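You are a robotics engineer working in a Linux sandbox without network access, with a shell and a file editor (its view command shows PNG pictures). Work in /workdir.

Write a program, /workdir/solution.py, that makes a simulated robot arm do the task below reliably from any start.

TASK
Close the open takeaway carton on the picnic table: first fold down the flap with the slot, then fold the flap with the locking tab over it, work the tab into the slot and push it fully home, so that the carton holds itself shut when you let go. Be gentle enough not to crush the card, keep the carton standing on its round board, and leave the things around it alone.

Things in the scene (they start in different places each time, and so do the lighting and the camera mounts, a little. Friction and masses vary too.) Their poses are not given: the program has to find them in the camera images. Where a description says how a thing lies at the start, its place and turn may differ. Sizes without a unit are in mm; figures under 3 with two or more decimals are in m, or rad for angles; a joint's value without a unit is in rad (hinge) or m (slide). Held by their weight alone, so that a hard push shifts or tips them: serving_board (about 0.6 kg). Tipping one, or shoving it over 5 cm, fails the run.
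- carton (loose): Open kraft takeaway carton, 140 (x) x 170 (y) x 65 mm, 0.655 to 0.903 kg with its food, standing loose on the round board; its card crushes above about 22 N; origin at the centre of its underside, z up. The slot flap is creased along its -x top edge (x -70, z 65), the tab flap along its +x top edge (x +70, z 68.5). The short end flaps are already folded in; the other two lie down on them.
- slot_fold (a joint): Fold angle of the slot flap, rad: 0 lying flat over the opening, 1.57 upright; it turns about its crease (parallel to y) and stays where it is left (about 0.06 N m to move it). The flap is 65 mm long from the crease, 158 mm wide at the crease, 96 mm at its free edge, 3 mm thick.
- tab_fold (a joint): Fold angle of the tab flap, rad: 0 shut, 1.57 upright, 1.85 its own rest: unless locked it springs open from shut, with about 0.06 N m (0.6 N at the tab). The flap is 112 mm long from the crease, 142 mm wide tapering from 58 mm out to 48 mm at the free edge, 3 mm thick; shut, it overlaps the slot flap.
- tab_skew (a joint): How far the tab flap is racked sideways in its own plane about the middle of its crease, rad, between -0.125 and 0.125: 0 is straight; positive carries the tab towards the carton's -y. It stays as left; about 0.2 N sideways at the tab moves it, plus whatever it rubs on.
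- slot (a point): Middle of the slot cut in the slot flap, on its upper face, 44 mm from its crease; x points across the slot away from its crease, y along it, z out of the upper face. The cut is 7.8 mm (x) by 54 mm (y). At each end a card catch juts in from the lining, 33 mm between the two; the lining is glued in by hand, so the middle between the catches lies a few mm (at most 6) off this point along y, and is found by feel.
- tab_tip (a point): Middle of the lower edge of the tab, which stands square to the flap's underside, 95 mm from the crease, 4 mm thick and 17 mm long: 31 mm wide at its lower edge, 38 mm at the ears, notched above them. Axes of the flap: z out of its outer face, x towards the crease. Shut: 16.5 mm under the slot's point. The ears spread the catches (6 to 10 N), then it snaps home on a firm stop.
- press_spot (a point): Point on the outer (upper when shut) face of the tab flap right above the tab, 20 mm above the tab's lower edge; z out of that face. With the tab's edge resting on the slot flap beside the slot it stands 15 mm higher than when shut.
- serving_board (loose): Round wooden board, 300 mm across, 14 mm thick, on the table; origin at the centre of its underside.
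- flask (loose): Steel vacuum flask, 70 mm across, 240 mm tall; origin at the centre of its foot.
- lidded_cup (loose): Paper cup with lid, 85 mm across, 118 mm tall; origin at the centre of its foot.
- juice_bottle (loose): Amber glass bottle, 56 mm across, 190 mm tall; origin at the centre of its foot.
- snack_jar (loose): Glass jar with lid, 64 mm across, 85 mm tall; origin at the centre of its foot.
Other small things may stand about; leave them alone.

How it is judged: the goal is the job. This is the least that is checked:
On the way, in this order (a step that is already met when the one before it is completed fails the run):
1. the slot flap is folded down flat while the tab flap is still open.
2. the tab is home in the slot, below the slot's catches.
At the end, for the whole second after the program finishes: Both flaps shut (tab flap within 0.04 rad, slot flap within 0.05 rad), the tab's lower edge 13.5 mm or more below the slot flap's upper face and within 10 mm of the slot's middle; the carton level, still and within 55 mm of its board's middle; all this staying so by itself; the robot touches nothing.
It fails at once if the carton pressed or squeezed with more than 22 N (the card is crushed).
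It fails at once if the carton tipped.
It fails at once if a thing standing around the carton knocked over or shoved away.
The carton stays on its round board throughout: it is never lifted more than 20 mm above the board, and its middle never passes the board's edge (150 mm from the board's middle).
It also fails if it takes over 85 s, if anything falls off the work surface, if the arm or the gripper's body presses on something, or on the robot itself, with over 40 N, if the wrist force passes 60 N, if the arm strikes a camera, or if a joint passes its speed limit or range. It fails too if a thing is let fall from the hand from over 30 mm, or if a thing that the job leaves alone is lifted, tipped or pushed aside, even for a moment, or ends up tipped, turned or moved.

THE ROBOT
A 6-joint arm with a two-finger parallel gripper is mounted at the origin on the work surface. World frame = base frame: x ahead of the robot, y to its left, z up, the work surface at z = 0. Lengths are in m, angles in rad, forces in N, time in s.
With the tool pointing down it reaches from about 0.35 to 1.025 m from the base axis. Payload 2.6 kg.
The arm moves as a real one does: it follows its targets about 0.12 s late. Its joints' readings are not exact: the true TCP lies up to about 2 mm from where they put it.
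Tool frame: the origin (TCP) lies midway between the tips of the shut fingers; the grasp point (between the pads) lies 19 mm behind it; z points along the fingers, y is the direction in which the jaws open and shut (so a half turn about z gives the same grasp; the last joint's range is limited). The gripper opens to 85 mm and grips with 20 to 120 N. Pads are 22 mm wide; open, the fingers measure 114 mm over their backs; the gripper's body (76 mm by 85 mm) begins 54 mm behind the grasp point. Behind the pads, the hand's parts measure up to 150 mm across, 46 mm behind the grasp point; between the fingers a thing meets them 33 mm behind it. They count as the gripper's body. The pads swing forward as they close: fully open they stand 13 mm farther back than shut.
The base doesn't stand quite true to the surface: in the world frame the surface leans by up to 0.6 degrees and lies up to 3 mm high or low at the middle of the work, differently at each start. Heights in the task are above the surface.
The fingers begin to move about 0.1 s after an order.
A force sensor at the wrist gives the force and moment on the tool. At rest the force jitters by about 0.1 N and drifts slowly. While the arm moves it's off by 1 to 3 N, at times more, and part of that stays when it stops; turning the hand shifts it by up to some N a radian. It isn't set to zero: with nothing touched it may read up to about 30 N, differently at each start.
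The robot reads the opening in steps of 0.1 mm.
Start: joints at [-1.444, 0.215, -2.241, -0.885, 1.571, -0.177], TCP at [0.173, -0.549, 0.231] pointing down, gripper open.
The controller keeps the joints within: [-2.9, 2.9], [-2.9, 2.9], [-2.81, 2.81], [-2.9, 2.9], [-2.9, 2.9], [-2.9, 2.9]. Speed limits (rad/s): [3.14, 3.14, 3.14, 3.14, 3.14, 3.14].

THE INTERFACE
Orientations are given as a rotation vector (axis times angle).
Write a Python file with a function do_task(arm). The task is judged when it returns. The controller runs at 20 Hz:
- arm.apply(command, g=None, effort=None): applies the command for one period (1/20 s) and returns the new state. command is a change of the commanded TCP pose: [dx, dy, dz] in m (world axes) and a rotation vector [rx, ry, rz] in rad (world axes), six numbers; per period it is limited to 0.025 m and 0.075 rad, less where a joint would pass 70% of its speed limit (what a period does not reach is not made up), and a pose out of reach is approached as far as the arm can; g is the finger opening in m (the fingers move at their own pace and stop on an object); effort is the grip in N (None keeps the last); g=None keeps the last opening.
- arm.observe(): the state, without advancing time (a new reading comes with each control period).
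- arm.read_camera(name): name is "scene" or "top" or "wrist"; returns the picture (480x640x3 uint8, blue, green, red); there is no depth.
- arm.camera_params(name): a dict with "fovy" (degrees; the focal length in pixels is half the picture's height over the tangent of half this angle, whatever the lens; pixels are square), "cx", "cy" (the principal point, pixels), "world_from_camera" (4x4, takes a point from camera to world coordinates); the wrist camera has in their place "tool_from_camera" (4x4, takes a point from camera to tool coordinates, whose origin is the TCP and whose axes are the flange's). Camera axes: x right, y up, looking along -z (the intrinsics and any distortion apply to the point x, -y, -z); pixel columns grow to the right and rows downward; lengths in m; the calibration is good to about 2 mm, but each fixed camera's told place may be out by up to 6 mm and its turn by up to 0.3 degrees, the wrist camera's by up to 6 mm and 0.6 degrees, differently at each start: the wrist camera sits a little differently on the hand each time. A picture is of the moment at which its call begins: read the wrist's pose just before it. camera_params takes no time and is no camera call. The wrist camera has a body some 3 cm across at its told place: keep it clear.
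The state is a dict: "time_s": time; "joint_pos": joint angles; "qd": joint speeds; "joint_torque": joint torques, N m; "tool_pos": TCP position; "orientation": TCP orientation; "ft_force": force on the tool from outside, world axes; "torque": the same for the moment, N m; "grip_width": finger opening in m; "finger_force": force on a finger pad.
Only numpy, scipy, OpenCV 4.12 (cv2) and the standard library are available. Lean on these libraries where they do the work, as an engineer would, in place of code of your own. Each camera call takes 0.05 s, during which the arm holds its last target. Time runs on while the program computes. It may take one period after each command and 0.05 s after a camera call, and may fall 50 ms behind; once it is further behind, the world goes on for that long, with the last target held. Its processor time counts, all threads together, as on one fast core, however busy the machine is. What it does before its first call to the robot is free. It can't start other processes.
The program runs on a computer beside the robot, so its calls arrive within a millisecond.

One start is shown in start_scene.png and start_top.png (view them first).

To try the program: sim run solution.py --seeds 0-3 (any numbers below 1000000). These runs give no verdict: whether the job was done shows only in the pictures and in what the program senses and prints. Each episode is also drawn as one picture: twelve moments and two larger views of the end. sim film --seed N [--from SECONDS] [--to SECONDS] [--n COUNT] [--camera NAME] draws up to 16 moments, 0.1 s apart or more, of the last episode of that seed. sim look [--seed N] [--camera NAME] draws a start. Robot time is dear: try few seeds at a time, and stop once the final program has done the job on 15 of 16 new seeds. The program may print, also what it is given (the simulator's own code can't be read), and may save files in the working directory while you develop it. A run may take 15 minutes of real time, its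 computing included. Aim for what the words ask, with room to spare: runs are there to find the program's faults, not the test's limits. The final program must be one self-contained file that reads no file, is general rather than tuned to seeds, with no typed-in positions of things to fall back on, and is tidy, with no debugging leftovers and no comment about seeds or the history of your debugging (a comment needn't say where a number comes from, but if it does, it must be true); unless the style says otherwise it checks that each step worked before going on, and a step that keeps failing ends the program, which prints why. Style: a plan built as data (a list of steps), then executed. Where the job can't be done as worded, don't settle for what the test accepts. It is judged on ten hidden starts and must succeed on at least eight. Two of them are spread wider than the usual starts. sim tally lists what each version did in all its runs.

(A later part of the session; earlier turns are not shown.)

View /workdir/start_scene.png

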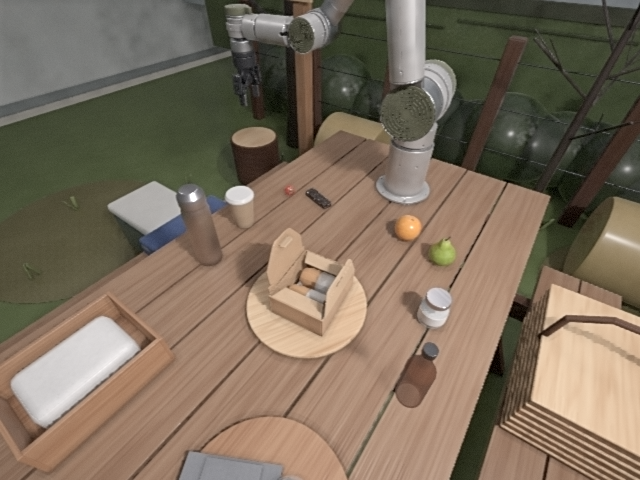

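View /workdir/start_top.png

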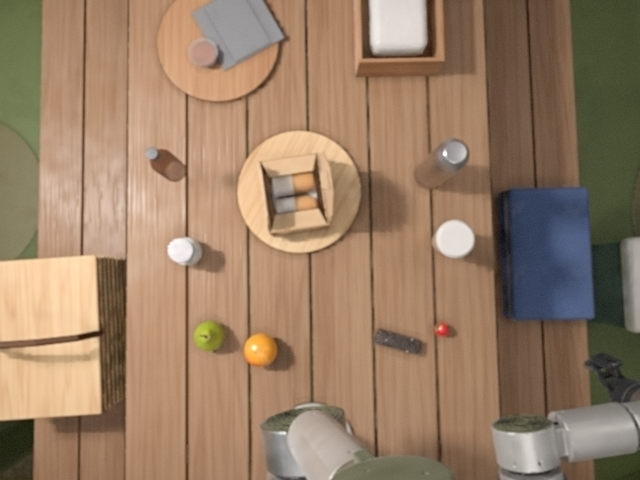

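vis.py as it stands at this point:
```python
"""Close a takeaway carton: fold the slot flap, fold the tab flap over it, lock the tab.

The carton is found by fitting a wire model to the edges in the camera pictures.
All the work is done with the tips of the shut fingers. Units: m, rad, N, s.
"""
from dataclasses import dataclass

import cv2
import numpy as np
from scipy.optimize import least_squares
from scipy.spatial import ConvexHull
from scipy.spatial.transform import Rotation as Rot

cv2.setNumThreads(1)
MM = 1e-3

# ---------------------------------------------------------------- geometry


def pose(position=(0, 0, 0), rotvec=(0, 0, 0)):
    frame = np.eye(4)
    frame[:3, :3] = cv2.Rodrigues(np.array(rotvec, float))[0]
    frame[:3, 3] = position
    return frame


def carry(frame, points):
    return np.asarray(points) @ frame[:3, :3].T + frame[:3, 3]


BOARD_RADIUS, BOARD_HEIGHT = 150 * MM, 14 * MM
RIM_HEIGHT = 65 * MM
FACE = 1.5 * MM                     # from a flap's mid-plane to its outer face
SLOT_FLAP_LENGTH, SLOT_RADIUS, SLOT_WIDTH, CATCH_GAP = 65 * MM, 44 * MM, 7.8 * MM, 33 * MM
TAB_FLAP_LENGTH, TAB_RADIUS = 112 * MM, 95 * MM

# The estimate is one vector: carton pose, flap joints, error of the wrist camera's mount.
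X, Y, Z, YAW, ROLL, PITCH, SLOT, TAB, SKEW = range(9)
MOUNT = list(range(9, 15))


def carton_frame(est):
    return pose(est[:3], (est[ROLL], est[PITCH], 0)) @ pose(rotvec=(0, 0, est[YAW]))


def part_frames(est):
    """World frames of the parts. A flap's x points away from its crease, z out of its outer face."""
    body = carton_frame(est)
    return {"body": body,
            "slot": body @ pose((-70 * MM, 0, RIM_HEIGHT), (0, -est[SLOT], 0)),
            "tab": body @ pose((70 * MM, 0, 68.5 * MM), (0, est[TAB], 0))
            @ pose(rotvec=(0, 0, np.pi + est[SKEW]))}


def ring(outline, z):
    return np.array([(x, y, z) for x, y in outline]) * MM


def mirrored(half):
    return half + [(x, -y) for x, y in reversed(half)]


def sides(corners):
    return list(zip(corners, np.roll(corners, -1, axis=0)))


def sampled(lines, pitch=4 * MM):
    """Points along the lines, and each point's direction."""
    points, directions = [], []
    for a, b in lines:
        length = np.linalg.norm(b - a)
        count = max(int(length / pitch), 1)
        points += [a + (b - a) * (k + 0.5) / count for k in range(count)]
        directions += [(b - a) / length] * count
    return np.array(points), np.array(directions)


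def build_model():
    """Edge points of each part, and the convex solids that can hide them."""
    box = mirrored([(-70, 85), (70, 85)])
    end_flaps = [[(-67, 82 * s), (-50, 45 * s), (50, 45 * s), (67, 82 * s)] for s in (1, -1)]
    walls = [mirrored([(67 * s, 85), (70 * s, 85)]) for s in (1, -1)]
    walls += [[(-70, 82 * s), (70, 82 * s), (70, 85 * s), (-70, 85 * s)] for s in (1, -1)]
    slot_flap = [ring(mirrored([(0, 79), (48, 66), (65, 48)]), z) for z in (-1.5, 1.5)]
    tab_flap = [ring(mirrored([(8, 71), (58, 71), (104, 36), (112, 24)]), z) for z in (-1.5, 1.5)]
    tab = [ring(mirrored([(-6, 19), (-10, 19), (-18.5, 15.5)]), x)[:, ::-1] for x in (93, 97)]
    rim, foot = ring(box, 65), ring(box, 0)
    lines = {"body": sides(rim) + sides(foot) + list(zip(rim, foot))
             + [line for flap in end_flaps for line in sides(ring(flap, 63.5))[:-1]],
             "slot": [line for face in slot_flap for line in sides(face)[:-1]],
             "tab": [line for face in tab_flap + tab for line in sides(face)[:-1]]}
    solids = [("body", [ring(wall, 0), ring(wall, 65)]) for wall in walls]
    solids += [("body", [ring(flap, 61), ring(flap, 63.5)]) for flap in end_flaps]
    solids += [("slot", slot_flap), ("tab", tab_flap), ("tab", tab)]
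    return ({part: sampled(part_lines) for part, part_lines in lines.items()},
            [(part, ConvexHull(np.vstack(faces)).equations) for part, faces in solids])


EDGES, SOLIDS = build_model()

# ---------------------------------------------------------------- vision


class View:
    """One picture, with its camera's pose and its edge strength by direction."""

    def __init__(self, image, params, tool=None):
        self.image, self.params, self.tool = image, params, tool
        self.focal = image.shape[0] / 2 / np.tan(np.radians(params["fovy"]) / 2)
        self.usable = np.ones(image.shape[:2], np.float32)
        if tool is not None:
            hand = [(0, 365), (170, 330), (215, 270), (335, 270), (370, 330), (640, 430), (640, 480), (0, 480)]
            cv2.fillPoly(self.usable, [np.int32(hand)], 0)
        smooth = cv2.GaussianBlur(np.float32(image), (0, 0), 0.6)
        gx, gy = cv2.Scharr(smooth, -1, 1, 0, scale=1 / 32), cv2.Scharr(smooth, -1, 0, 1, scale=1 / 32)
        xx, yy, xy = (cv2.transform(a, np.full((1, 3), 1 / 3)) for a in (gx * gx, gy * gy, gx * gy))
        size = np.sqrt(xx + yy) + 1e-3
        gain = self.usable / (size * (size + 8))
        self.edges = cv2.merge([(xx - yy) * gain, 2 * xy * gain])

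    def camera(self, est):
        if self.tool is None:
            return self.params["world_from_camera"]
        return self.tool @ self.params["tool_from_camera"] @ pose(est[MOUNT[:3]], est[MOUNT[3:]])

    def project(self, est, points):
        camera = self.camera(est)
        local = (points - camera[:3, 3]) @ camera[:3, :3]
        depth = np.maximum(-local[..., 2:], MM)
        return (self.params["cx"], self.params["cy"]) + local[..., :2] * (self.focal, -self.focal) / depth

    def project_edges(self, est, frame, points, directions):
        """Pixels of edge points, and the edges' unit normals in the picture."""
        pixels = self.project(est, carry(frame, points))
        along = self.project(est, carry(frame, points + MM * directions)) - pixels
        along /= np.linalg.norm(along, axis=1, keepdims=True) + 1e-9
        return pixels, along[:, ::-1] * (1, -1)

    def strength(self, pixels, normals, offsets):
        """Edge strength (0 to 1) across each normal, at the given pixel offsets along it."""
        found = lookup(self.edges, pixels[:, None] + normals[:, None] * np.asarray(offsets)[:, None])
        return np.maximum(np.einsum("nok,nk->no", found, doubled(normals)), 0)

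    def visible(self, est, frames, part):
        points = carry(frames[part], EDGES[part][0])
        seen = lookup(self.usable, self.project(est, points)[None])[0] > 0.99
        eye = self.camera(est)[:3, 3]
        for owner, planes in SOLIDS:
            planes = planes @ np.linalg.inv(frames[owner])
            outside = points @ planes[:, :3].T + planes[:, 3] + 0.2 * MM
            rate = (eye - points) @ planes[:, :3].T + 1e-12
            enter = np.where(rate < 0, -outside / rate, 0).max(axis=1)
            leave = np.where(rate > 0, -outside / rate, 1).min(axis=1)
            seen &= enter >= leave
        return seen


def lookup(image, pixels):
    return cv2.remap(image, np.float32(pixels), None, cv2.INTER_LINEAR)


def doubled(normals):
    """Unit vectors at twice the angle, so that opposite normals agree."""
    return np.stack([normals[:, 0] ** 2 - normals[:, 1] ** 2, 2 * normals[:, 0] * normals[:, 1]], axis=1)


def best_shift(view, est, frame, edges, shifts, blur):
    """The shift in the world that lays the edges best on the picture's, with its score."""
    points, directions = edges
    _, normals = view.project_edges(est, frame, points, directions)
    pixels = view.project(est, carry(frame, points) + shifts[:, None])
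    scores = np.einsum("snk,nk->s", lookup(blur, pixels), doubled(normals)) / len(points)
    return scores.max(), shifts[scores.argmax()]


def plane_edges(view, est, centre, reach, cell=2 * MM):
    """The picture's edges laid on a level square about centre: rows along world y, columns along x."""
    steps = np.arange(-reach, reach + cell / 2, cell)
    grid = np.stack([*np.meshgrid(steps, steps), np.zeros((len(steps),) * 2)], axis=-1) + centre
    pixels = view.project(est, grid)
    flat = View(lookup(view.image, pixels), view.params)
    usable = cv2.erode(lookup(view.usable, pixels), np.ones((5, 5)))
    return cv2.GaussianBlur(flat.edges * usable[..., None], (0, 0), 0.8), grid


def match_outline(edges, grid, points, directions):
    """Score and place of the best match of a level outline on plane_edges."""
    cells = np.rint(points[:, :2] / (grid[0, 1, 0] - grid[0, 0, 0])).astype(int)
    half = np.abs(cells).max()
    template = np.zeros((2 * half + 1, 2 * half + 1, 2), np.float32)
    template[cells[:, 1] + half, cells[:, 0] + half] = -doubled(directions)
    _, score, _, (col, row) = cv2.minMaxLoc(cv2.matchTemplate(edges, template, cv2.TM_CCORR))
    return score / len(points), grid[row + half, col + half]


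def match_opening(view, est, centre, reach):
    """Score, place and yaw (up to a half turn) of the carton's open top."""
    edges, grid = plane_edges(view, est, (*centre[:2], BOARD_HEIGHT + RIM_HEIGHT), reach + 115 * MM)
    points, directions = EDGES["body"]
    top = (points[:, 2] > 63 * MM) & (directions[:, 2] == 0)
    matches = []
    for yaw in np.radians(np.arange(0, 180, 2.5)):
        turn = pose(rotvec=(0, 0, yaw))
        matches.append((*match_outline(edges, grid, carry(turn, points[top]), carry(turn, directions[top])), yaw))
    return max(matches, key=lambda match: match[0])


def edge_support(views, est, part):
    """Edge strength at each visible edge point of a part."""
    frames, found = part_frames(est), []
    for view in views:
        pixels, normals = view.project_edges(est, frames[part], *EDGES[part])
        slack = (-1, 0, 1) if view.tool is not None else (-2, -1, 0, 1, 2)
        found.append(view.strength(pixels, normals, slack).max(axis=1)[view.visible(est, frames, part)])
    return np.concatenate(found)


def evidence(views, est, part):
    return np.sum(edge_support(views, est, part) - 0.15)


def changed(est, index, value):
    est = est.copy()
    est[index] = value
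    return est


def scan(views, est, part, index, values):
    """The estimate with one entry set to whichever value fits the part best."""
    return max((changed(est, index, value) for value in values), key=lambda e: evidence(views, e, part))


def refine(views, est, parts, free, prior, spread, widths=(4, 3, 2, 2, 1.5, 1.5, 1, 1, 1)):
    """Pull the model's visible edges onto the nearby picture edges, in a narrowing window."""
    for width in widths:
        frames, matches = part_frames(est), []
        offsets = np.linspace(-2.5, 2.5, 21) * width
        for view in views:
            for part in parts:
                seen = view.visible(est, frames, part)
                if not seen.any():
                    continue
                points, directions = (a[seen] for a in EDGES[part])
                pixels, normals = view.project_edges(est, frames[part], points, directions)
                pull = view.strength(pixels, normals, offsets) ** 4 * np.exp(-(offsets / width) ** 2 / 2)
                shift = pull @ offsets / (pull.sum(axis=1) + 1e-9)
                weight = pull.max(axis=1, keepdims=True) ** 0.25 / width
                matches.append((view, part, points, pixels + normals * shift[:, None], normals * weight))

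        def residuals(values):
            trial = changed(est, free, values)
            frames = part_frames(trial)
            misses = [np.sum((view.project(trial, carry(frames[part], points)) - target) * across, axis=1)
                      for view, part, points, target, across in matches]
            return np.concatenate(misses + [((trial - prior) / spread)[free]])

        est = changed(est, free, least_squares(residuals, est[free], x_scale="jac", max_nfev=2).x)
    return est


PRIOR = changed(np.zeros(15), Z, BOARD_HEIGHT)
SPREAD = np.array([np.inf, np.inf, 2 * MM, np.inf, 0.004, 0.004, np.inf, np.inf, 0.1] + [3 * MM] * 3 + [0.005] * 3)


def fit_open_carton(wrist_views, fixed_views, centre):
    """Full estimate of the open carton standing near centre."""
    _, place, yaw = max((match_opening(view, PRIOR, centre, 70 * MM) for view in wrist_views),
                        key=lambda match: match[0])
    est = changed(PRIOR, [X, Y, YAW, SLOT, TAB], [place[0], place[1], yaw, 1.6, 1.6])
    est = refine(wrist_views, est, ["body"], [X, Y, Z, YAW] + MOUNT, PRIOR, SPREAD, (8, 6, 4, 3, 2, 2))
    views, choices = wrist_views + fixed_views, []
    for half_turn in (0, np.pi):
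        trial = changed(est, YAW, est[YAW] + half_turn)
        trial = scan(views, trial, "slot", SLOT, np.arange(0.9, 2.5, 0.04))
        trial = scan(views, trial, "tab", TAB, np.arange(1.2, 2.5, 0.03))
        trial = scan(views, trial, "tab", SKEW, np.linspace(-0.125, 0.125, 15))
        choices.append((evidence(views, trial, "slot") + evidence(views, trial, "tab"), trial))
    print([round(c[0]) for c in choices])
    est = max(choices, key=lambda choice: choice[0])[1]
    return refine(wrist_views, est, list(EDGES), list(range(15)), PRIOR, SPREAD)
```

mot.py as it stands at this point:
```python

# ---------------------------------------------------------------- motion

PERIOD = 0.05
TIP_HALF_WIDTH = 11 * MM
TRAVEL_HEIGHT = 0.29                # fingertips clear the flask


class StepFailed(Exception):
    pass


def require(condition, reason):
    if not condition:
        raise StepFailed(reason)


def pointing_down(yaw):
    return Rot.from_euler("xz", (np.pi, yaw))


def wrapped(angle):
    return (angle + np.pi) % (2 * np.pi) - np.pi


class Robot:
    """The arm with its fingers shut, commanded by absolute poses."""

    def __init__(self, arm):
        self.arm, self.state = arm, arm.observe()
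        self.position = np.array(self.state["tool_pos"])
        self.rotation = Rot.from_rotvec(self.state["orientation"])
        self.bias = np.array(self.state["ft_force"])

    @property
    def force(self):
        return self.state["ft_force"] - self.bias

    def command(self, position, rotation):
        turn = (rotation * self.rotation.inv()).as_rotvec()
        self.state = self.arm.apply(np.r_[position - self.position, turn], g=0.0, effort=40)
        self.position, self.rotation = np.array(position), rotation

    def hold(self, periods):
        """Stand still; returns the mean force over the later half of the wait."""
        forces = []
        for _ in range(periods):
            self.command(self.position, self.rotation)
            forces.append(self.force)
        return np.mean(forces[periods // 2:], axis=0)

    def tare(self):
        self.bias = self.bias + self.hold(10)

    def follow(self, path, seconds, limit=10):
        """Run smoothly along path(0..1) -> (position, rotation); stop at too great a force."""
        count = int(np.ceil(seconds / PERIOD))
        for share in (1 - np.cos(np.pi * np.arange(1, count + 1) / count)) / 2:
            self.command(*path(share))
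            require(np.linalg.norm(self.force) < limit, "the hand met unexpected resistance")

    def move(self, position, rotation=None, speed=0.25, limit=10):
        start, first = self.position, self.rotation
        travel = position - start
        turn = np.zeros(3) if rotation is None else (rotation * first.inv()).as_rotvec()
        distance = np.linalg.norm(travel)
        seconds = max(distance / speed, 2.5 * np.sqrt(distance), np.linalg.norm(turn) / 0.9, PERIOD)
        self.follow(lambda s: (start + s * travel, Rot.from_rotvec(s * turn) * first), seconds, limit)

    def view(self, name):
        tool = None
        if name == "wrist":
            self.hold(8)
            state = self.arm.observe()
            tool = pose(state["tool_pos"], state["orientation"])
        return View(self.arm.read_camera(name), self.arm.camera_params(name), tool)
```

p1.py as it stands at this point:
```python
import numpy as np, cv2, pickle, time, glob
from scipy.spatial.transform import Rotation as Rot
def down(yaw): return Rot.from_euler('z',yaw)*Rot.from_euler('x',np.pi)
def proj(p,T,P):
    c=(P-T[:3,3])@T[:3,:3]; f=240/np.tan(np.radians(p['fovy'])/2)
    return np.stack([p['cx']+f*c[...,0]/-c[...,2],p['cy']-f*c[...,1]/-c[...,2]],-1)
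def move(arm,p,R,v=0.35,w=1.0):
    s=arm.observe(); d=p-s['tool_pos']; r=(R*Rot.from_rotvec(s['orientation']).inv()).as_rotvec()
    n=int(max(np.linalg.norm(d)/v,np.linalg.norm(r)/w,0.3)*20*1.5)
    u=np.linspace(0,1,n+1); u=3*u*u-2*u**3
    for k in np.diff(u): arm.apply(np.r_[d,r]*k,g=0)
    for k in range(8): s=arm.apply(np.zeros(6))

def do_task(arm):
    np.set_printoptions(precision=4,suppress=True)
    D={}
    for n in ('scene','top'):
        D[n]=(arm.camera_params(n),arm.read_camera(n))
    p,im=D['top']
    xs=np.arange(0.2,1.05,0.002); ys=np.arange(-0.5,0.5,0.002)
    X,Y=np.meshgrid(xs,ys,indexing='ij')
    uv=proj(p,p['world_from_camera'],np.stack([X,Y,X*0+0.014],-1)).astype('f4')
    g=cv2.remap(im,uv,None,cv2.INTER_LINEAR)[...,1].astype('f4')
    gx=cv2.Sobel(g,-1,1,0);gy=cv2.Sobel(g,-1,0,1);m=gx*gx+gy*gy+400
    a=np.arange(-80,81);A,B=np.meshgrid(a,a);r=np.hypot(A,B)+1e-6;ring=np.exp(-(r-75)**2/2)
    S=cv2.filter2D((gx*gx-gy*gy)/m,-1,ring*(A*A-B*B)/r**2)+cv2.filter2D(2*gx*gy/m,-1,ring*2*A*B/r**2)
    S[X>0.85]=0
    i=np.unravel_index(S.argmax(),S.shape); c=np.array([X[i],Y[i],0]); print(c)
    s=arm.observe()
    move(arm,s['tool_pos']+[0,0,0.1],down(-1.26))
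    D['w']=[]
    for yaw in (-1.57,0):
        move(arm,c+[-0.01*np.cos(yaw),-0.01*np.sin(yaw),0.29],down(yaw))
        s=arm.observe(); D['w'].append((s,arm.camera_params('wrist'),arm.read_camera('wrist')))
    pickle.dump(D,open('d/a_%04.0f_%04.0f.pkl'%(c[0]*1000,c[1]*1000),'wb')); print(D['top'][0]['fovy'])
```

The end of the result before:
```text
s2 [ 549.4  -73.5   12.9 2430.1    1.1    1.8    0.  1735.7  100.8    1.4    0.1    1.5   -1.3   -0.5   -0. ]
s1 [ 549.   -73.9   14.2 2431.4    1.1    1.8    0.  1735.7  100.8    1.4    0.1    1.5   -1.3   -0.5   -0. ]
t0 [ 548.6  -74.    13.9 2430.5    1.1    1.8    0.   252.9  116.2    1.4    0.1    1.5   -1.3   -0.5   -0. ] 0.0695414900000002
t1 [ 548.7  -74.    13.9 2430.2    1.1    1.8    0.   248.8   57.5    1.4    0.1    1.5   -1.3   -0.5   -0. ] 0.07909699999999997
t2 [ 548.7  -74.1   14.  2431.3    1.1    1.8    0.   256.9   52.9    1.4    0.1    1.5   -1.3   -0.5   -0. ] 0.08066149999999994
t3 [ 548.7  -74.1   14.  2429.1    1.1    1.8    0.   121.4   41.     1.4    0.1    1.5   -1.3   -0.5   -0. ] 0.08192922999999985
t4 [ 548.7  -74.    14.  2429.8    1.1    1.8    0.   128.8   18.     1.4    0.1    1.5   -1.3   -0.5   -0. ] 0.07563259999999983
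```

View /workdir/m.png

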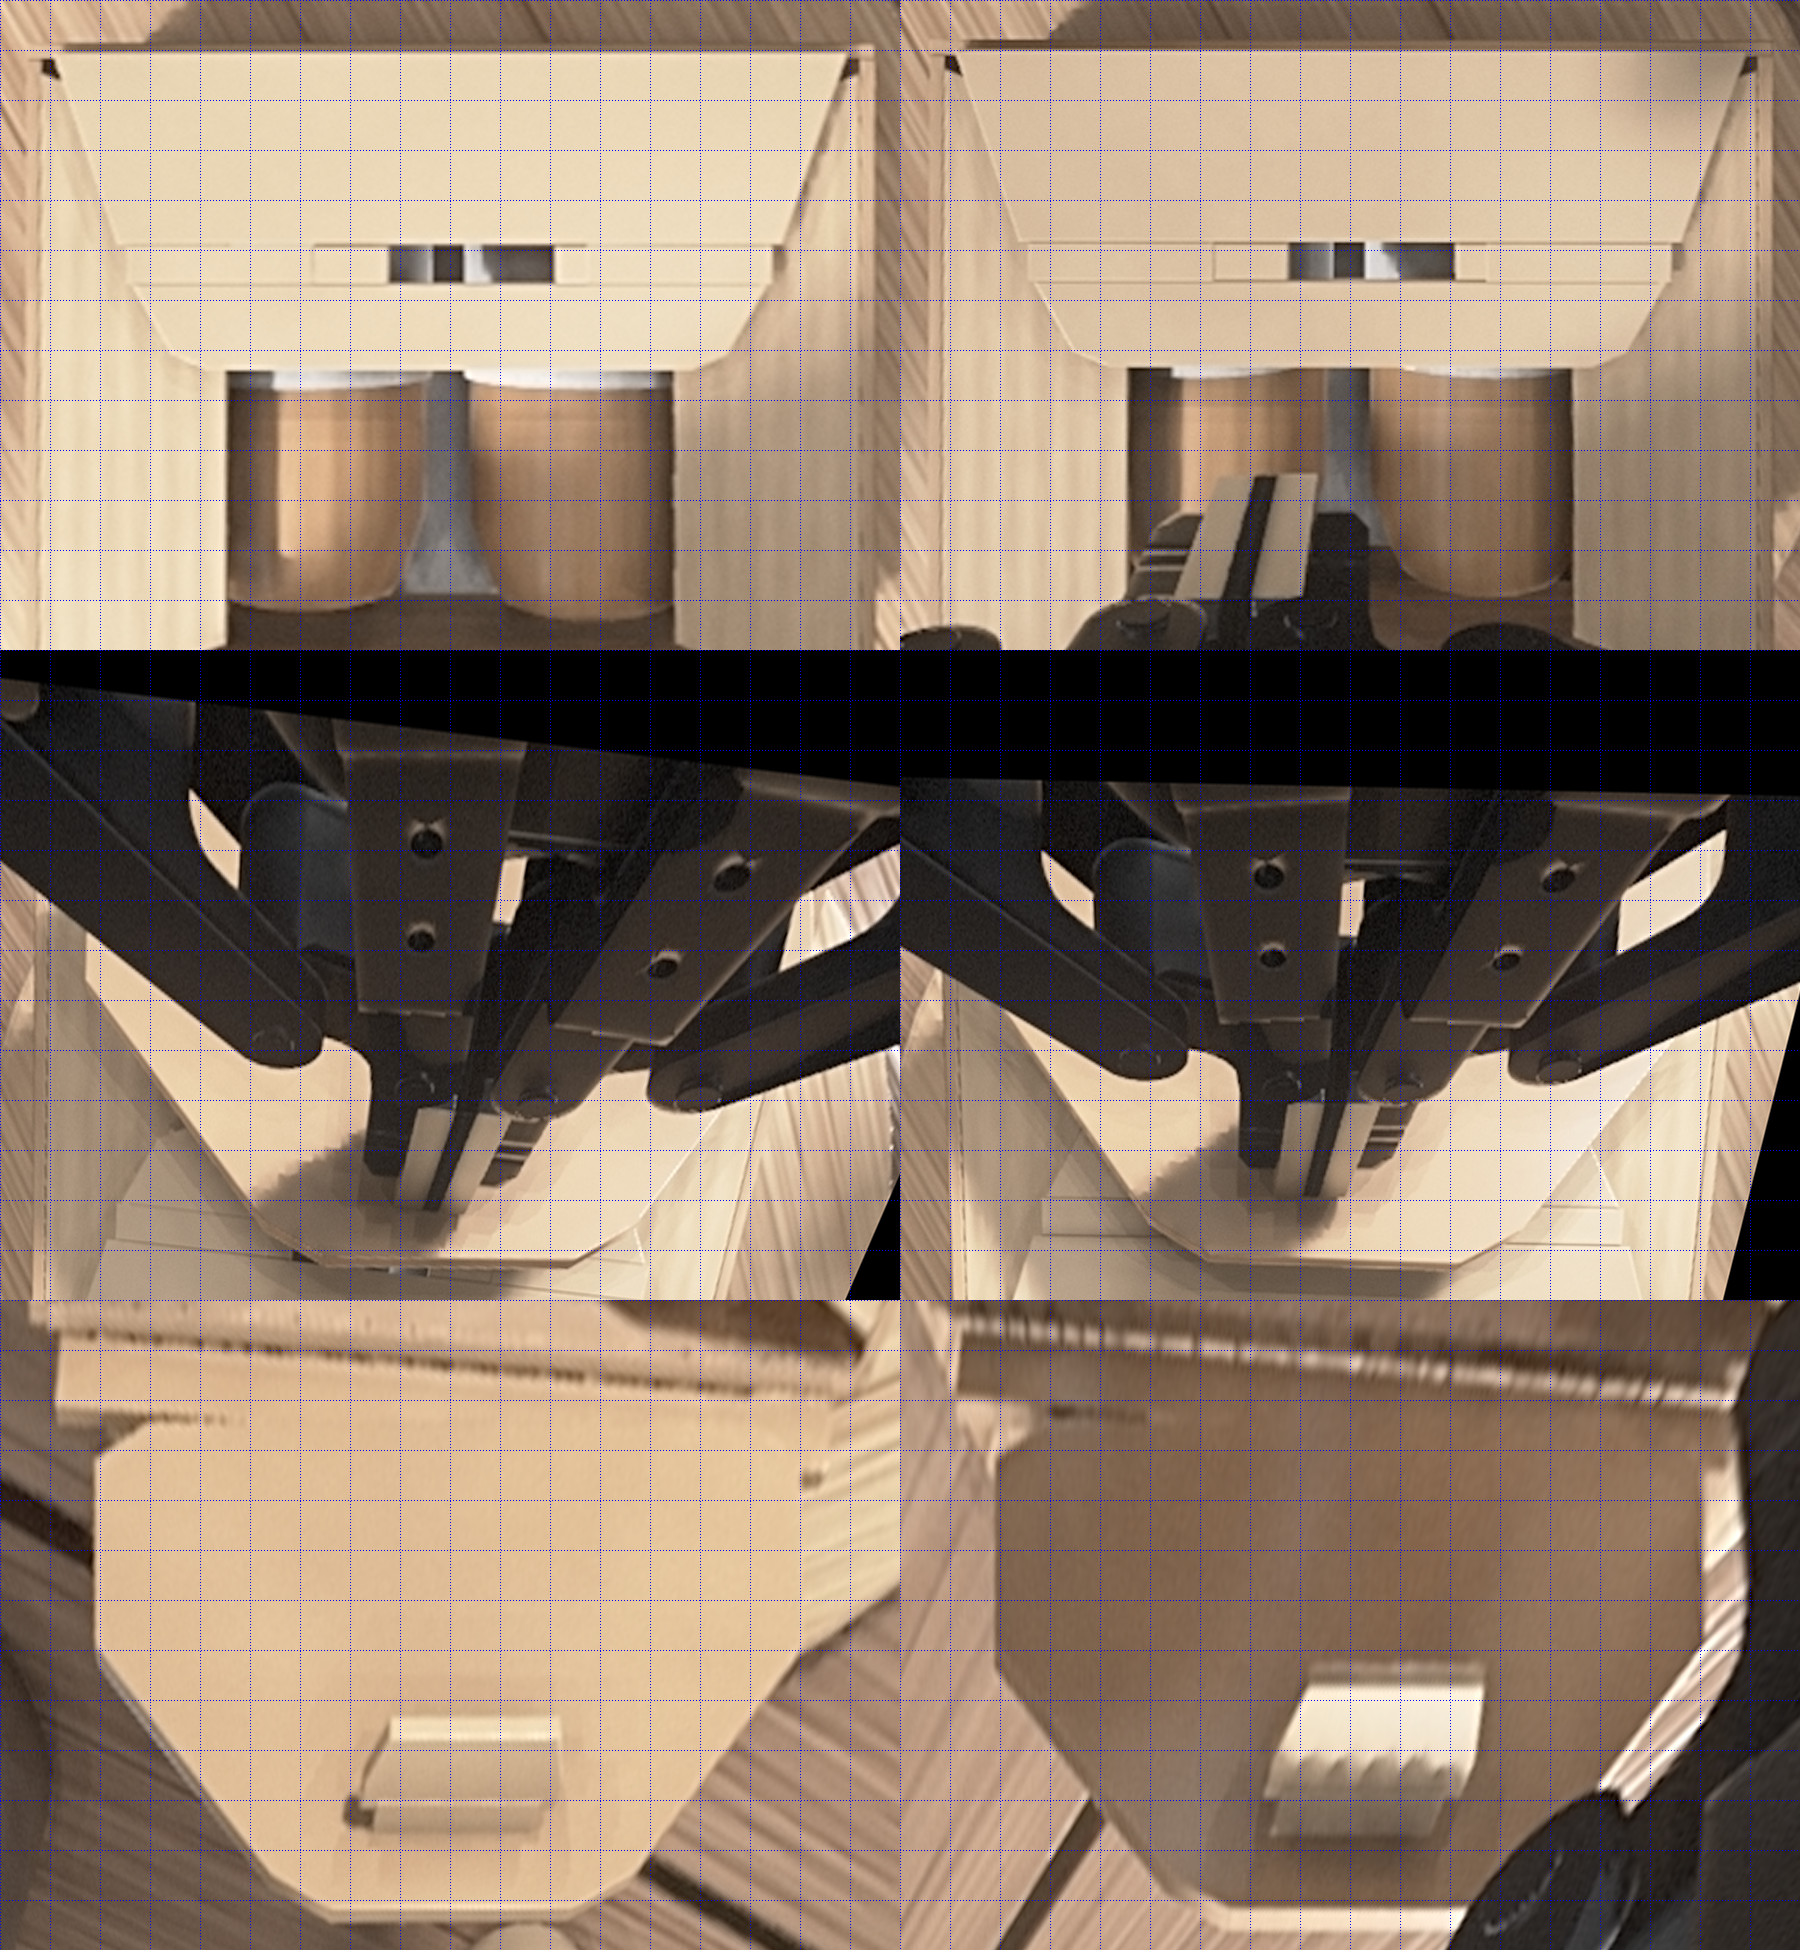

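```bash
cd /workdir; python3 - <<'E'
import re
s=open('vis.py').read()
a=s.index('def best_shift');b=s.index('def plane_edges');s=s[:a]+s[b:]
s=s.replace("[(0, 79), (48, 66), (65, 48)]","[(1.5, 79), (40, 67), (48, 64), (61.5, 56), (65, 48)]").replace("[(8, 71), (58, 71), (104, 36), (112, 24)]","[(12, 71), (58, 71), (104, 37), (112, 24)]")
s=s.replace("sides(ring(flap, 63.5))[:-1]]","sides(ring(flap, 63.5))]").replace("for face in slot_flap for line in sides(face)[:-1]]","for face in slot_flap for line in sides(face)]")
s=s.replace("BOARD_RADIUS, BOARD_HEIGHT = 150 * MM, 14 * MM","BOARD_HEIGHT = 14 * MM")
s=s.replace('''SLOT_FLAP_LENGTH, SLOT_RADIUS, SLOT_WIDTH, CATCH_GAP = 65 * MM, 44 * MM, 7.8 * MM, 33 * MM
TAB_FLAP_LENGTH, TAB_RADIUS = 112 * MM, 95 * MM
''','''SLOT_RADIUS, TAB_RADIUS = 44 * MM, 95 * MM
CATCH_GAP = 33 * MM
TAB_LANDS = 15 * MM / TAB_RADIUS    # fold angle at which a tab that misses the gap comes to rest


@dataclass(frozen=True)
class Flap:
    crease: tuple                   # middle of the crease, in the carton's frame
    inward: int                     # the sense along the carton's x in which it folds
    length: float
    push_radius: float              # how far from the crease the fingertips push


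SLOT_FLAP = Flap((-70 * MM, 0, RIM_HEIGHT), 1, 65 * MM, 53 * MM)
TAB_FLAP = Flap((70 * MM, 0, 68.5 * MM), -1, 112 * MM, 99 * MM)
''')
s=s.replace("pose((-70 * MM, 0, RIM_HEIGHT), (0","pose(SLOT_FLAP.crease, (0").replace("pose((70 * MM, 0, 68.5 * MM), (0","pose(TAB_FLAP.crease, (0")
s=s.replace("    print([round(c[0]) for c in choices])\n","")
s=s.replace("(215, 270), (335, 270), (370, 330)","(225, 280), (315, 280), (350, 330)")
s+='''

def track_carton(view, est):
    """Follow small shifts of the carton once its slot flap is down."""
    spread = changed(SPREAD, [X, Y, Z, YAW], [2 * MM, 2 * MM, 0.3 * MM, 0.02])
    return refine([view], est, ["body", "slot"], [X, Y, Z, YAW], est, spread, (6, 4, 3, 2, 1.5, 1, 1))


def track_held_tab(view, est):
    """Skew of the tab flap while the fingers hold it at a known fold angle."""
    est = scan([view], est, "tab", SKEW, np.linspace(-0.13, 0.13, 27), slack=3)
    spread = changed(SPREAD, TAB, 0.01)
    return refine([view], est, ["tab"], [TAB, SKEW], est, spread)


def find_gap(view, est):
    """Middle of the opening between the catches along the carton's y, and its contrast (0 to 1)."""
    cell = 0.1 * MM
    along = np.arange(-30 * MM, 30 * MM, cell)

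    def colours(across):
        y, x = np.meshgrid(along, SLOT_RADIUS + np.array(across) * MM)
        points = carry(part_frames(est)["slot"], np.stack([x, y, np.zeros_like(x)], axis=-1))
        return lookup(np.float32(view.image), view.project(est, points)).mean(axis=0)

    card = colours([-8, -7, 7, 8])
    relative = colours([-1.5, -0.5, 0.5, 1.5]) / (card + 1)
    unlike_card = np.minimum(np.linalg.norm(relative - 1, axis=1) / 0.35, 1)
    rim = np.ones(round(2 * MM / cell))
    template = np.r_[-rim, rim, np.zeros(round(CATCH_GAP / cell) - 2 * len(rim) + 1), rim, -rim]
    contrast = np.correlate(unlike_card, template, "same") / (2 * len(rim))
    contrast[np.abs(along) > 8 * MM] = 0
    return along[contrast >= 0.95 * contrast.max()].mean(), contrast.max()
'''
open('vis.py','w').write(s)
E
cat > mot.py <<'E'


# ---------------------------------------------------------------- motion

PERIOD = 0.05
TIP_HALF_SIZE = np.array([11, 7]) * MM      # the shut fingertips, along the tool's x and y
TRAVEL_HEIGHT = 0.29                        # fingertips above everything on the table
FLAP_CLEARANCE = 0.225                      # fingertips above the upright tab flap
WRIST_RANGE = 2.72                          # of the last joint, with room for the base's turning


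class StepFailed(Exception):
    pass


def require(condition, reason):
    if not condition:
        raise StepFailed(reason)


def pointing_down(yaw):
    return Rot.from_euler("xz", (np.pi, yaw))


def wrapped(angle):
    return (angle + np.pi) % (2 * np.pi) - np.pi


class Robot:
    """The arm with its fingers shut, commanded by absolute poses."""

    def __init__(self, arm):
        self.arm = arm
        self.synchronise()
        self.bias = np.array(self.state["ft_force"])

    def synchronise(self):
        """Take the pose of the arm at rest as the commanded one."""
        self.state = self.arm.observe()
        self.position = np.array(self.state["tool_pos"])
        self.rotation = Rot.from_rotvec(self.state["orientation"])

    @property
    def force(self):
        return self.state["ft_force"] - self.bias

    @property
    def yaw(self):
        x_axis = self.rotation.apply((1, 0, 0))
        return np.arctan2(x_axis[1], x_axis[0])

    @property
    def neutral_yaw(self):
        """The tool's yaw here with the last joint in the middle of its range."""
        return wrapped(self.yaw + self.state["joint_pos"][5])

    def command(self, position, rotation):
        turn = (rotation * self.rotation.inv()).as_rotvec()
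        self.state = self.arm.apply(np.r_[position - self.position, turn], g=0.0, effort=40)
        self.position, self.rotation = np.array(position), rotation

    def hold(self, periods):
        """Stand still; returns the mean force over the later half of the wait."""
        forces = []
        for _ in range(periods):
            self.command(self.position, self.rotation)
            forces.append(self.force)
        return np.mean(forces[periods // 2:], axis=0)

    def tare(self):
        self.bias = self.bias + self.hold(12)

    def follow(self, path, seconds):
        """Run smoothly along path(0..1) -> (position, rotation), giving up if the force rises."""
        limit = np.linalg.norm(self.force) + 9
        count = int(np.ceil(seconds / PERIOD))
        for share in (1 - np.cos(np.pi * np.arange(1, count + 1) / count)) / 2:
            self.command(*path(share))
            require(np.linalg.norm(self.force) < limit, "the hand met unexpected resistance")

    def move(self, position, rotation=None, speed=0.25):
        start, first = self.position, self.rotation
        travel = position - start
        turn = np.zeros(3) if rotation is None else (rotation * first.inv()).as_rotvec()
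        distance = np.linalg.norm(travel)
        seconds = max(distance / speed, 2.5 * np.sqrt(distance), np.linalg.norm(turn) / 0.9, PERIOD)
        self.follow(lambda s: (start + s * travel, Rot.from_rotvec(s * turn) * first), seconds)

    def rise(self, height):
        if self.position[2] < height - MM:
            self.move(np.r_[self.position[:2], height])

    def view(self, name):
        tool = None
        if name == "wrist":
            self.hold(8)
            state = self.arm.observe()
            tool = pose(state["tool_pos"], state["orientation"])
        return View(self.arm.read_camera(name), self.arm.camera_params(name), tool)


# ---------------------------------------------------------------- the job

STEER_ANGLES = (0.50, 0.40, 0.32, 0.26, 0.21)       # tab fold angles at which the aim is checked
FEEL_OFFSETS = np.array([0, 0, 1.3, -1.3, 2.6, -2.6]) * MM
MIN_SUPPORT = 0.2                                   # mean edge strength of a part that is really there


class Job:
    """What is known of the carton, and the actions and checks that the plan is made of."""

    def __init__(self, arm):
        self.robot = Robot(arm)
        self.est = PRIOR.copy()
        self.fixed_views, self.wrist_views = [], []
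        self.match = 0.0            # how well the top camera's picture shows the carton
        self.hand = None            # working orientation: pointing down, camera on the slot flap's side
        self.gap = self.gap_contrast = 0.0
        self.angle = self.side = 0.0    # commanded fold angle and fingertip y on the flap being pushed
        self.tab_tries = 0
        self.resisted = False       # whether the last push ended on resistance

    # ---- helpers

    def pushing_pose(self, flap, angle, side, clearance=0.0):
        """Tool pose that holds a flap at a fold angle.

        A flap leaning outwards is pushed at its free edge with the side of the fingers, else on its
        face with their leading edge. The hand leans over the carton, away from the things around it.
        """
        def axes(elevation):
            return (np.array([flap.inward * np.cos(elevation), 0, np.sin(elevation)]),
                    np.array([-flap.inward * np.sin(elevation), 0, np.cos(elevation)]))

        frame = carton_frame(self.est)
        lean = np.interp(angle, (0.7, 1.9), (0, 0.22))
        along, out = axes(angle)
        up_fingers, behind_fingers = axes(np.pi / 2 - lean)
        overlap = (flap.length - flap.push_radius) * (along if angle < np.pi / 2 - lean else up_fingers)
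        half_width = np.abs(self.hand.inv().apply(frame[:3, 0])[:2]) @ TIP_HALF_SIZE
        tip = flap.length * along + (FACE + clearance) * out - overlap + half_width * behind_fingers
        return (carry(frame, tip + flap.crease + (0, side, 0)),
                Rot.from_rotvec(flap.inward * lean * frame[:3, 1]) * self.hand)

    def tip_height(self, flap):
        """Measured height of the fingertips over the flap's outer face when shut."""
        tip = carry(np.linalg.inv(carton_frame(self.est)), self.robot.state["tool_pos"])
        return tip[2] - flap.crease[2] - FACE

    def held_tab_angle(self):
        return np.arcsin(np.clip(self.tip_height(TAB_FLAP) / TAB_FLAP.push_radius, -1, 1))

    def get_behind(self, flap, angle, side):
        position, rotation = self.pushing_pose(flap, angle, side, clearance=9 * MM)
        self.robot.rise(FLAP_CLEARANCE)
        self.robot.move(np.r_[position[:2], max(self.robot.position[2], 0.25)], rotation)
        self.robot.move(position, speed=0.1)
        self.robot.tare()
        self.robot.move(*self.pushing_pose(flap, angle, side), speed=0.03)
        self.angle, self.side = angle, side

    def swing(self, flap, angle, side, seconds):
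        start, end = np.array([self.angle, self.side]), np.array([angle, side])

        def path(share):
            self.angle, self.side = start + share * (end - start)
            return self.pushing_pose(flap, self.angle, self.side)

        self.robot.follow(path, seconds)

    def push(self, flap, angle, speed, force):
        """Creep down to a fold angle; stops early, and returns True, on meeting the force."""
        self.resisted = False
        while self.angle > angle and not self.resisted:
            self.angle -= speed * PERIOD / flap.push_radius
            self.robot.command(*self.pushing_pose(flap, self.angle, self.side))
            self.resisted = self.robot.force[2] > force or np.linalg.norm(self.robot.force) > force + 3
        return self.resisted

    def ease_off(self):
        self.robot.move(self.robot.position + (0, 0, 5 * MM), speed=0.01)

    def look_from(self, x, height):
        """A wrist picture, with the fingertips at this x and height in the carton's frame."""
        self.robot.move(carry(carton_frame(self.est), (x, -13 * MM, height)), self.hand)
        self.wrist_views = [self.robot.view("wrist")]
        self.est = track_carton(self.wrist_views[0], self.est)

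    def sight_tab(self):
        """Where the held tab lies along the carton's y."""
        self.wrist_views = [self.robot.view("wrist")]
        est = track_carton(self.wrist_views[0], changed(self.est, TAB, self.held_tab_angle()))
        self.est = track_held_tab(self.wrist_views[0], est)
        return -TAB_RADIUS * np.sin(self.est[SKEW])

    def sees(self, part):
        support = edge_support(self.wrist_views, self.est, part)
        return len(support) > 10 and support.mean() > MIN_SUPPORT

    # ---- actions and their checks

    def find_carton(self):
        self.fixed_views = [self.robot.view("top"), self.robot.view("scene")]
        top = self.fixed_views[0]
        camera = top.camera(self.est)
        middle = camera[:3, 3] - camera[:3, 2] * camera[2, 3] / camera[2, 2]
        self.match, place, yaw = match_opening(top, PRIOR, middle, 0.36)
        self.est = orient(self.fixed_views, changed(PRIOR, [X, Y, YAW], [place[0], place[1], yaw]))

    def check_found(self):
        require(self.match > 0.15, "no carton shows in the top camera's picture")

    def survey(self):
        """Two wrist pictures a quarter turn apart fix both the carton and the camera's mount."""
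        robot, centre = self.robot, self.est[:2]
        robot.rise(TRAVEL_HEIGHT)
        bearing = np.arctan2(centre[1], centre[0])
        last = np.clip(wrapped(self.est[YAW] + np.pi - bearing), -2.4, 2.4)
        self.wrist_views = []
        for yaw in (last - np.pi / 2 if last > -0.8 else last + np.pi / 2, last):
            hand = pointing_down(bearing + yaw)
            robot.move(np.r_[centre, TRAVEL_HEIGHT] + hand.apply((-25 * MM, -13 * MM, 0)), hand)
            self.wrist_views.append(robot.view("wrist"))
        self.est = fit_open_carton(self.wrist_views, self.fixed_views, centre)
        robot.hold(2)
        robot.synchronise()

    def check_survey(self):
        for part in EDGES:
            require(self.sees(part), f"the carton's model ({part}) does not fit the wrist pictures")

    def turn_hand(self):
        robot = self.robot
        neutral, position = robot.neutral_yaw, robot.position
        start = wrapped(robot.yaw - neutral)
        end = np.clip(wrapped(self.est[YAW] + np.pi - neutral), -WRIST_RANGE, WRIST_RANGE)
        robot.follow(lambda s: (position, pointing_down(neutral + start + s * (end - start))),
                     abs(end - start) / 0.9 + 0.2)
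        self.hand = robot.rotation

    def check_hand(self):
        self.robot.hold(3)
        error = Rot.from_rotvec(self.robot.state["orientation"]) * self.hand.inv()
        require(error.magnitude() < 0.08, "the hand did not reach its working turn")
        require(self.robot.state["grip_width"] < 3 * MM, "the fingers are not shut")

    def fold_slot_flap(self):
        self.get_behind(SLOT_FLAP, max(self.est[SLOT], 0.2), 0.0)
        self.swing(SLOT_FLAP, 0.17, 0.0, 3.0)
        self.robot.hold(4)
        require(self.push(SLOT_FLAP, -0.2, 3 * MM, 3.5), "the slot flap never came to rest")
        self.robot.hold(3)
        rise = self.tip_height(SLOT_FLAP) + 0.3 * MM
        self.ease_off()
        # The touch gives the carton's true height; the camera sits off by as much along the tool.
        self.est[Z] += rise
        self.est[MOUNT[:3]] -= rise * self.wrist_views[0].params["tool_from_camera"][2, :3]
        self.est[SLOT] = 0.0

    def check_slot_flap(self):
        self.look_from(0.0, 0.15)
        self.est = scan(self.wrist_views, self.est, "slot", SLOT, np.arange(0, 2.3, 0.05))
        require(self.est[SLOT] < 0.075 and self.sees("slot"), "the slot flap is not lying flat")
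        self.est[SLOT] = 0.0

    def measure_gap(self):
        self.look_from(5 * MM, 0.17)
        self.gap, self.gap_contrast = find_gap(self.wrist_views[0], self.est)

    def check_gap(self):
        require(self.gap_contrast > 0.2, "the gap between the catches does not show")

    def fold_tab_flap(self):
        """The fingers carry the flap sideways only while they push it down, so steer on the way."""
        self.get_behind(TAB_FLAP, max(self.est[TAB], STEER_ANGLES[0]), -TAB_RADIUS * np.sin(self.est[SKEW]))
        self.swing(TAB_FLAP, STEER_ANGLES[0], self.gap, 3.5)

    def check_tab_held(self):
        self.sight_tab()
        require(self.sees("tab"), "the tab flap is not under the fingers")

    def enter_slot(self):
        """Steer the tab over the gap by sight, then feel whether it goes in; a retry aims beside."""
        aim = self.gap + FEEL_OFFSETS[self.tab_tries % len(FEEL_OFFSETS)]
        self.tab_tries += 1
        if self.angle < STEER_ANGLES[2]:
            self.swing(TAB_FLAP, STEER_ANGLES[2], self.side, 1.0)
        for angle in [a for a in STEER_ANGLES if a < self.angle - 0.01] + [TAB_LANDS + 0.02]:
            reach = (self.angle - angle) * TAB_RADIUS
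            correction = np.clip(aim - self.sight_tab(), -0.6 * reach, 0.6 * reach)
            self.swing(TAB_FLAP, angle, self.side + correction, 0.6)
        holding = self.robot.hold(6)[2]
        self.push(TAB_FLAP, TAB_LANDS - 0.025, 2.5 * MM, holding + 3)

    def check_entered(self):
        require(not self.resisted or self.held_tab_angle() < TAB_LANDS - 0.02, "the tab landed beside the gap")

    def press_home(self):
        if not self.push(TAB_FLAP, 0.025, 3 * MM, 13):
            self.push(TAB_FLAP, -0.04, 1.2 * MM, 11)
        self.robot.hold(4)

    def check_home(self):
        require(self.resisted and abs(self.tip_height(TAB_FLAP)) < 1.5 * MM, "the tab did not reach its stop")

    def let_go(self):
        self.ease_off()
        self.est[TAB] = 0.0
        self.look_from(10 * MM, 0.15)

    def check_shut(self):
        self.look_from(45 * MM, TRAVEL_HEIGHT - 40 * MM)
        views = self.wrist_views + [self.robot.view("scene")]
        self.est = scan(views, self.est, "tab", TAB, np.arange(0, 2.2, 0.02))
        require(self.est[TAB] < 0.07, "the tab flap sprang open again")


@dataclass(frozen=True)
class Step:
    name: str
    action: Callable
    check: Callable
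    tries: int = 2
    back: int = 0                   # how many steps earlier a retry begins


PLAN = [
    Step("find the carton", Job.find_carton, Job.check_found),
    Step("survey the carton", Job.survey, Job.check_survey),
    Step("turn the hand", Job.turn_hand, Job.check_hand),
    Step("fold the slot flap", Job.fold_slot_flap, Job.check_slot_flap),
    Step("find the gap between the catches", Job.measure_gap, Job.check_gap),
    Step("fold the tab flap over", Job.fold_tab_flap, Job.check_tab_held),
    Step("work the tab into the slot", Job.enter_slot, Job.check_entered, tries=len(FEEL_OFFSETS)),
    Step("press the tab home", Job.press_home, Job.check_home, tries=3, back=1),
    Step("let go", Job.let_go, Job.check_shut, back=3),
]


def do_task(arm):
    job, failures, index = Job(arm), Counter(), 0
    while index < len(PLAN):
        step = PLAN[index]
        try:
            step.action(job)
            step.check(job)
            index += 1
        except StepFailed as reason:
            failures[step.name] += 1
            if failures[step.name] == step.tries:
                print(f"Gave up, could not {step.name}: {reason}.")
                with suppress(StepFailed):
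                    job.robot.rise(TRAVEL_HEIGHT)
                return
            print(f"Trying again to {step.name}: {reason}.")
            index -= step.back
    print("The carton is shut and holds by itself.")
E
python3 - <<'E'
s=open('/workdir/vis.py').read()
s=s.replace("from dataclasses import dataclass\n","from collections import Counter\nfrom collections.abc import Callable\nfrom contextlib import suppress\nfrom dataclasses import dataclass\n")
a=s.index('    views, choices = wrist_views');b=s.index('    return refine(wrist_views, est, list(EDGES)')
s=s[:a]+"    est = orient(wrist_views + fixed_views, est)\n"+s[b:]
s=s.replace('def fit_open_carton','''def orient(views, est):
    """Settle which side carries which flap, and roughly how the flaps stand."""
    choices = []
    for half_turn in (0, np.pi):
        trial = changed(est, [YAW, SLOT, TAB], [est[YAW] + half_turn, 1.6, 1.6])
        trial = scan(views, trial, "slot", SLOT, np.arange(0.9, 2.5, 0.04))
        trial = scan(views, trial, "tab", TAB, np.arange(1.2, 2.5, 0.03))
        choices.append(scan(views, trial, "tab", SKEW, np.linspace(-0.125, 0.125, 15)))
    return max(choices, key=lambda e: evidence(views, e, "slot") + evidence(views, e, "tab"))


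def fit_open_carton''')
s=s.replace('''def edge_support(views, est, part):
    """Edge strength at each visible edge point of a part."""''','''def edge_support(views, est, part, slack=1):
    """Edge strength within slack pixels (one more in a fixed camera) of each visible edge point."""''')
s=s.replace('''        slack = (-1, 0, 1) if view.tool is not None else (-2, -1, 0, 1, 2)
        found.append(view.strength(pixels, normals, slack).max(axis=1)[view.visible(est, frames, part)])''','''        reach = slack + (view.tool is None)
        strength = view.strength(pixels, normals, np.arange(-reach, reach + 1)).max(axis=1)
        found.append(strength[view.visible(est, frames, part)])''')
s=s.replace("def evidence(views, est, part):\n    return np.sum(edge_support(views, est, part) ","def evidence(views, est, part, slack=1):\n    return np.sum(edge_support(views, est, part, slack) ")
s=s.replace("index, values):\n    \"\"\"The est","index, values, slack=1):\n    \"\"\"The est").replace("key=lambda e: evidence(views, e, part))","key=lambda e: evidence(views, e, part, slack))")
open('/workdir/solution.py','w').write(s+open('/workdir/mot.py').read())
E
cat > dbg.py <<'E'

import pickle
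_do=do_task
def do_task(arm):
    np.set_printoptions(precision=1,suppress=True,linewidth=200)
    L=[];V=[];G={'tag':''}
    oc=Robot.command
    def cmd(r,p,R):
        oc(r,p,R); L.append((G['tag'],r.state['time_s'],r.position,r.state['tool_pos'],r.force,r.state['joint_pos']))
    Robot.command=cmd
    def wrap(f):
        def g(j):
            G['job']=j; n=f.__name__; k=len(L)
            if n!='sight_tab': G['tag']=n
            try: return f(j)
            finally:
                t='%.1f %s'%(j.robot.state['time_s'],n)
                sup=lambda:[round(float(edge_support(j.wrist_views,j.est,p).mean()),2) for p in EDGES]
                if n in('survey','check_slot_flap','measure_gap','sight_tab','let_go','check_shut'):
                    V.extend((n,j.est.copy(),(v.image,v.params,v.tool)) for v in j.wrist_views)
                if n=='find_carton': print(t,round(j.match,2),j.est[:4]*1000); V.extend((n,j.est.copy(),(v.image,v.params,v.tool)) for v in j.fixed_views)
                if n=='survey': G['id']='%04.0f_%04.0f'%tuple(j.est[:2]*1000);print(t,G['id'],j.est[:9]*1000,sup())
                if n in('measure_gap','check_shut'): print(t,j.est[:9]*1000,sup(),'gap %.1f %.2f'%(j.gap*1000,j.gap_contrast))
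                if n=='sight_tab': G.setdefault('s',[]).append('%.2f/%.2f:%+.1f(%.2f)'%(j.held_tab_angle(),j.est[TAB],(-TAB_RADIUS*np.sin(j.est[SKEW])-j.gap)*1000,sup()[2]))
                if n in('fold_slot_flap','fold_tab_flap','enter_slot','press_home'): print(t,'h %.1f'%(j.tip_height(TAB_FLAP)*1000),j.resisted,'Fmax %.1f'%max(np.linalg.norm(l[4]) for l in L[k:]),j.robot.force,*G.pop('s',[]))
        return g
    Job.sight_tab=wrap(Job.sight_tab)
    PLAN[:]=[Step(s.name,wrap(s.action),wrap(s.check),s.tries,s.back) for s in PLAN]
    try: _do(arm)
    finally:
        print('q6max %.2f'%max(abs(l[5][5]) for l in L))
        pickle.dump(dict(est=G['job'].est,L=L,V=V,gap=G['job'].gap),open('d/r_%s.pkl'%G['id'],'wb'))
E
cat solution.py dbg.py > x.py; sim run x.py --seeds 3-4
```

```text
seed 3: ran (64.92 s, 2.77 s of it while the program computed)
  peaks (forces smoothed over 0.04 s; joint_speed as a share of its limit): {'wrist_N': 13.62, 'joint_speed': 0.44}
  printed:
    /workdir/x.py:699: RuntimeWarning: Mean of empty slice.
      sup=lambda:[round(float(edge_support(j.wrist_views,j.est,p).mean()),2) for p in EDGES]
    numpy/_core/_methods.py:144: RuntimeWarning: invalid value encountered in scalar divide
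      ret = ret.dtype.type(ret / rcount)
    0.0 find_carton 0.42 [617.3  -3.6  14.   43.6]
    8.4 survey 0619_0001 [ 619.1    1.    14.3   50.6    4.9   -5.9 1778.4 1508.2   24.5] [0.59, 0.59, 0.61]
    20.2 fold_slot_flap h -3.0 True Fmax 8.1 [-0.4  0.1 -0.2]
    22.3 measure_gap [ 618.4    1.1   14.4   47.5    4.9   -5.9    0.  1508.2   24.5] [0.51, 0.63, nan] gap 5.1 0.62
    28.8 fold_tab_flap h 47.9 True Fmax 2.0 [-0.2  0.1  0.8]
    37.0 enter_slot h 13.8 False Fmax 2.5 [-1.1 -0.5  2.2] 0.50/0.51:-4.2(0.47) 0.50/0.51:-4.2(0.47) 0.40/0.41:-2.6(0.32) 0.32/0.35:+1.5(0.50) 0.26/0.27:+0.3(0.45) 0.21/0.24:+0.2(0.52)
    45.3 press_home h -1.5 True Fmax 14.0 [-5.9  1.3 10.7]
    48.3 check_shut [618.7   0.7  14.6  46.    4.9  -5.9   0.   80.  -56.3] [0.46, 0.64, 0.55] gap 5.1 0.62
    Trying again to let go: the tab flap sprang open again.
    54.8 fold_tab_flap h 47.5 True Fmax 2.1 [ 0. -0.  0.]
    Trying again to fold the tab flap over: the tab flap is not under the fingers.
    62.1 fold_tab_flap h 47.8 True Fmax 2.0 [ 0.1  0.  -0.1] 0.50/0.50:-15.1(0.10)
    Gave up, could not fold the tab flap over: the tab flap is not under the fingers.
    q6max 2.73
seed 4: ran (61.58 s, 2.67 s of it while the program computed)
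  peaks (forces smoothed over 0.04 s; joint_speed as a share of its limit): {'wrist_N': 13.35, 'joint_speed': 0.47}
  printed:
    /workdir/x.py:699: RuntimeWarning: Mean of empty slice.
      sup=lambda:[round(float(edge_support(j.wrist_views,j.est,p).mean()),2) for p in EDGES]
    numpy/_core/_methods.py:144: RuntimeWarning: invalid value encountered in scalar divide
      ret = ret.dtype.type(ret / rcount)
    0.0 find_carton 0.43 [ 545.8  -75.2   14.  2399.8]
    7.9 survey 0550_-074 [ 550.   -73.7   13.5 2431.4    0.9    1.4 1849.7 1736.5   99.6] [0.61, 0.6, 0.62]
    17.6 fold_slot_flap h -2.6 True Fmax 7.6 [ 0.1  0.2 -0.3]
    19.6 measure_gap [ 549.5  -74.    18.1 2432.6    0.9    1.4    0.  1736.5   99.6] [0.57, 0.69, nan] gap 4.3 0.66
    26.2 fold_tab_flap h 47.5 True Fmax 1.6 [-0.5  0.8  0.3]
    34.4 enter_slot h 13.4 False Fmax 1.6 [-0.2  0.1  1.4] 0.50/0.51:-7.3(0.46) 0.50/0.50:-7.1(0.48) 0.40/0.41:-1.2(0.54) 0.32/0.33:+0.2(0.58) 0.26/0.27:-0.0(0.60) 0.21/0.21:+0.2(0.61)
    41.9 press_home h -1.1 True Fmax 14.1 [-5.7  1.  10.8]
    44.9 check_shut [ 550.2  -73.1   18.1 2429.5    0.9    1.4    0.   100.   -48.3] [0.49, 0.69, 0.6] gap 4.3 0.66
    Trying again to let go: the tab flap sprang open again.
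    51.5 fold_tab_flap h 47.2 True Fmax 1.9 [ 0.3  0.2 -0.1]
    Trying again to fold the tab flap over: the tab flap is not under the fingers.
    58.8 fold_tab_flap h 47.3 True Fmax 2.1 [ 0.2 -0.1 -0.1] 0.50/0.50:-13.8(0.09)
    Gave up, could not fold the tab flap over: the tab flap is not under the fingers.
    q6max 2.02
seed 3 drawn, picture: /workdir/pics/film_16_3.png
seed 4 drawn, picture: /workdir/pics/film_16_4.png
2 run
```

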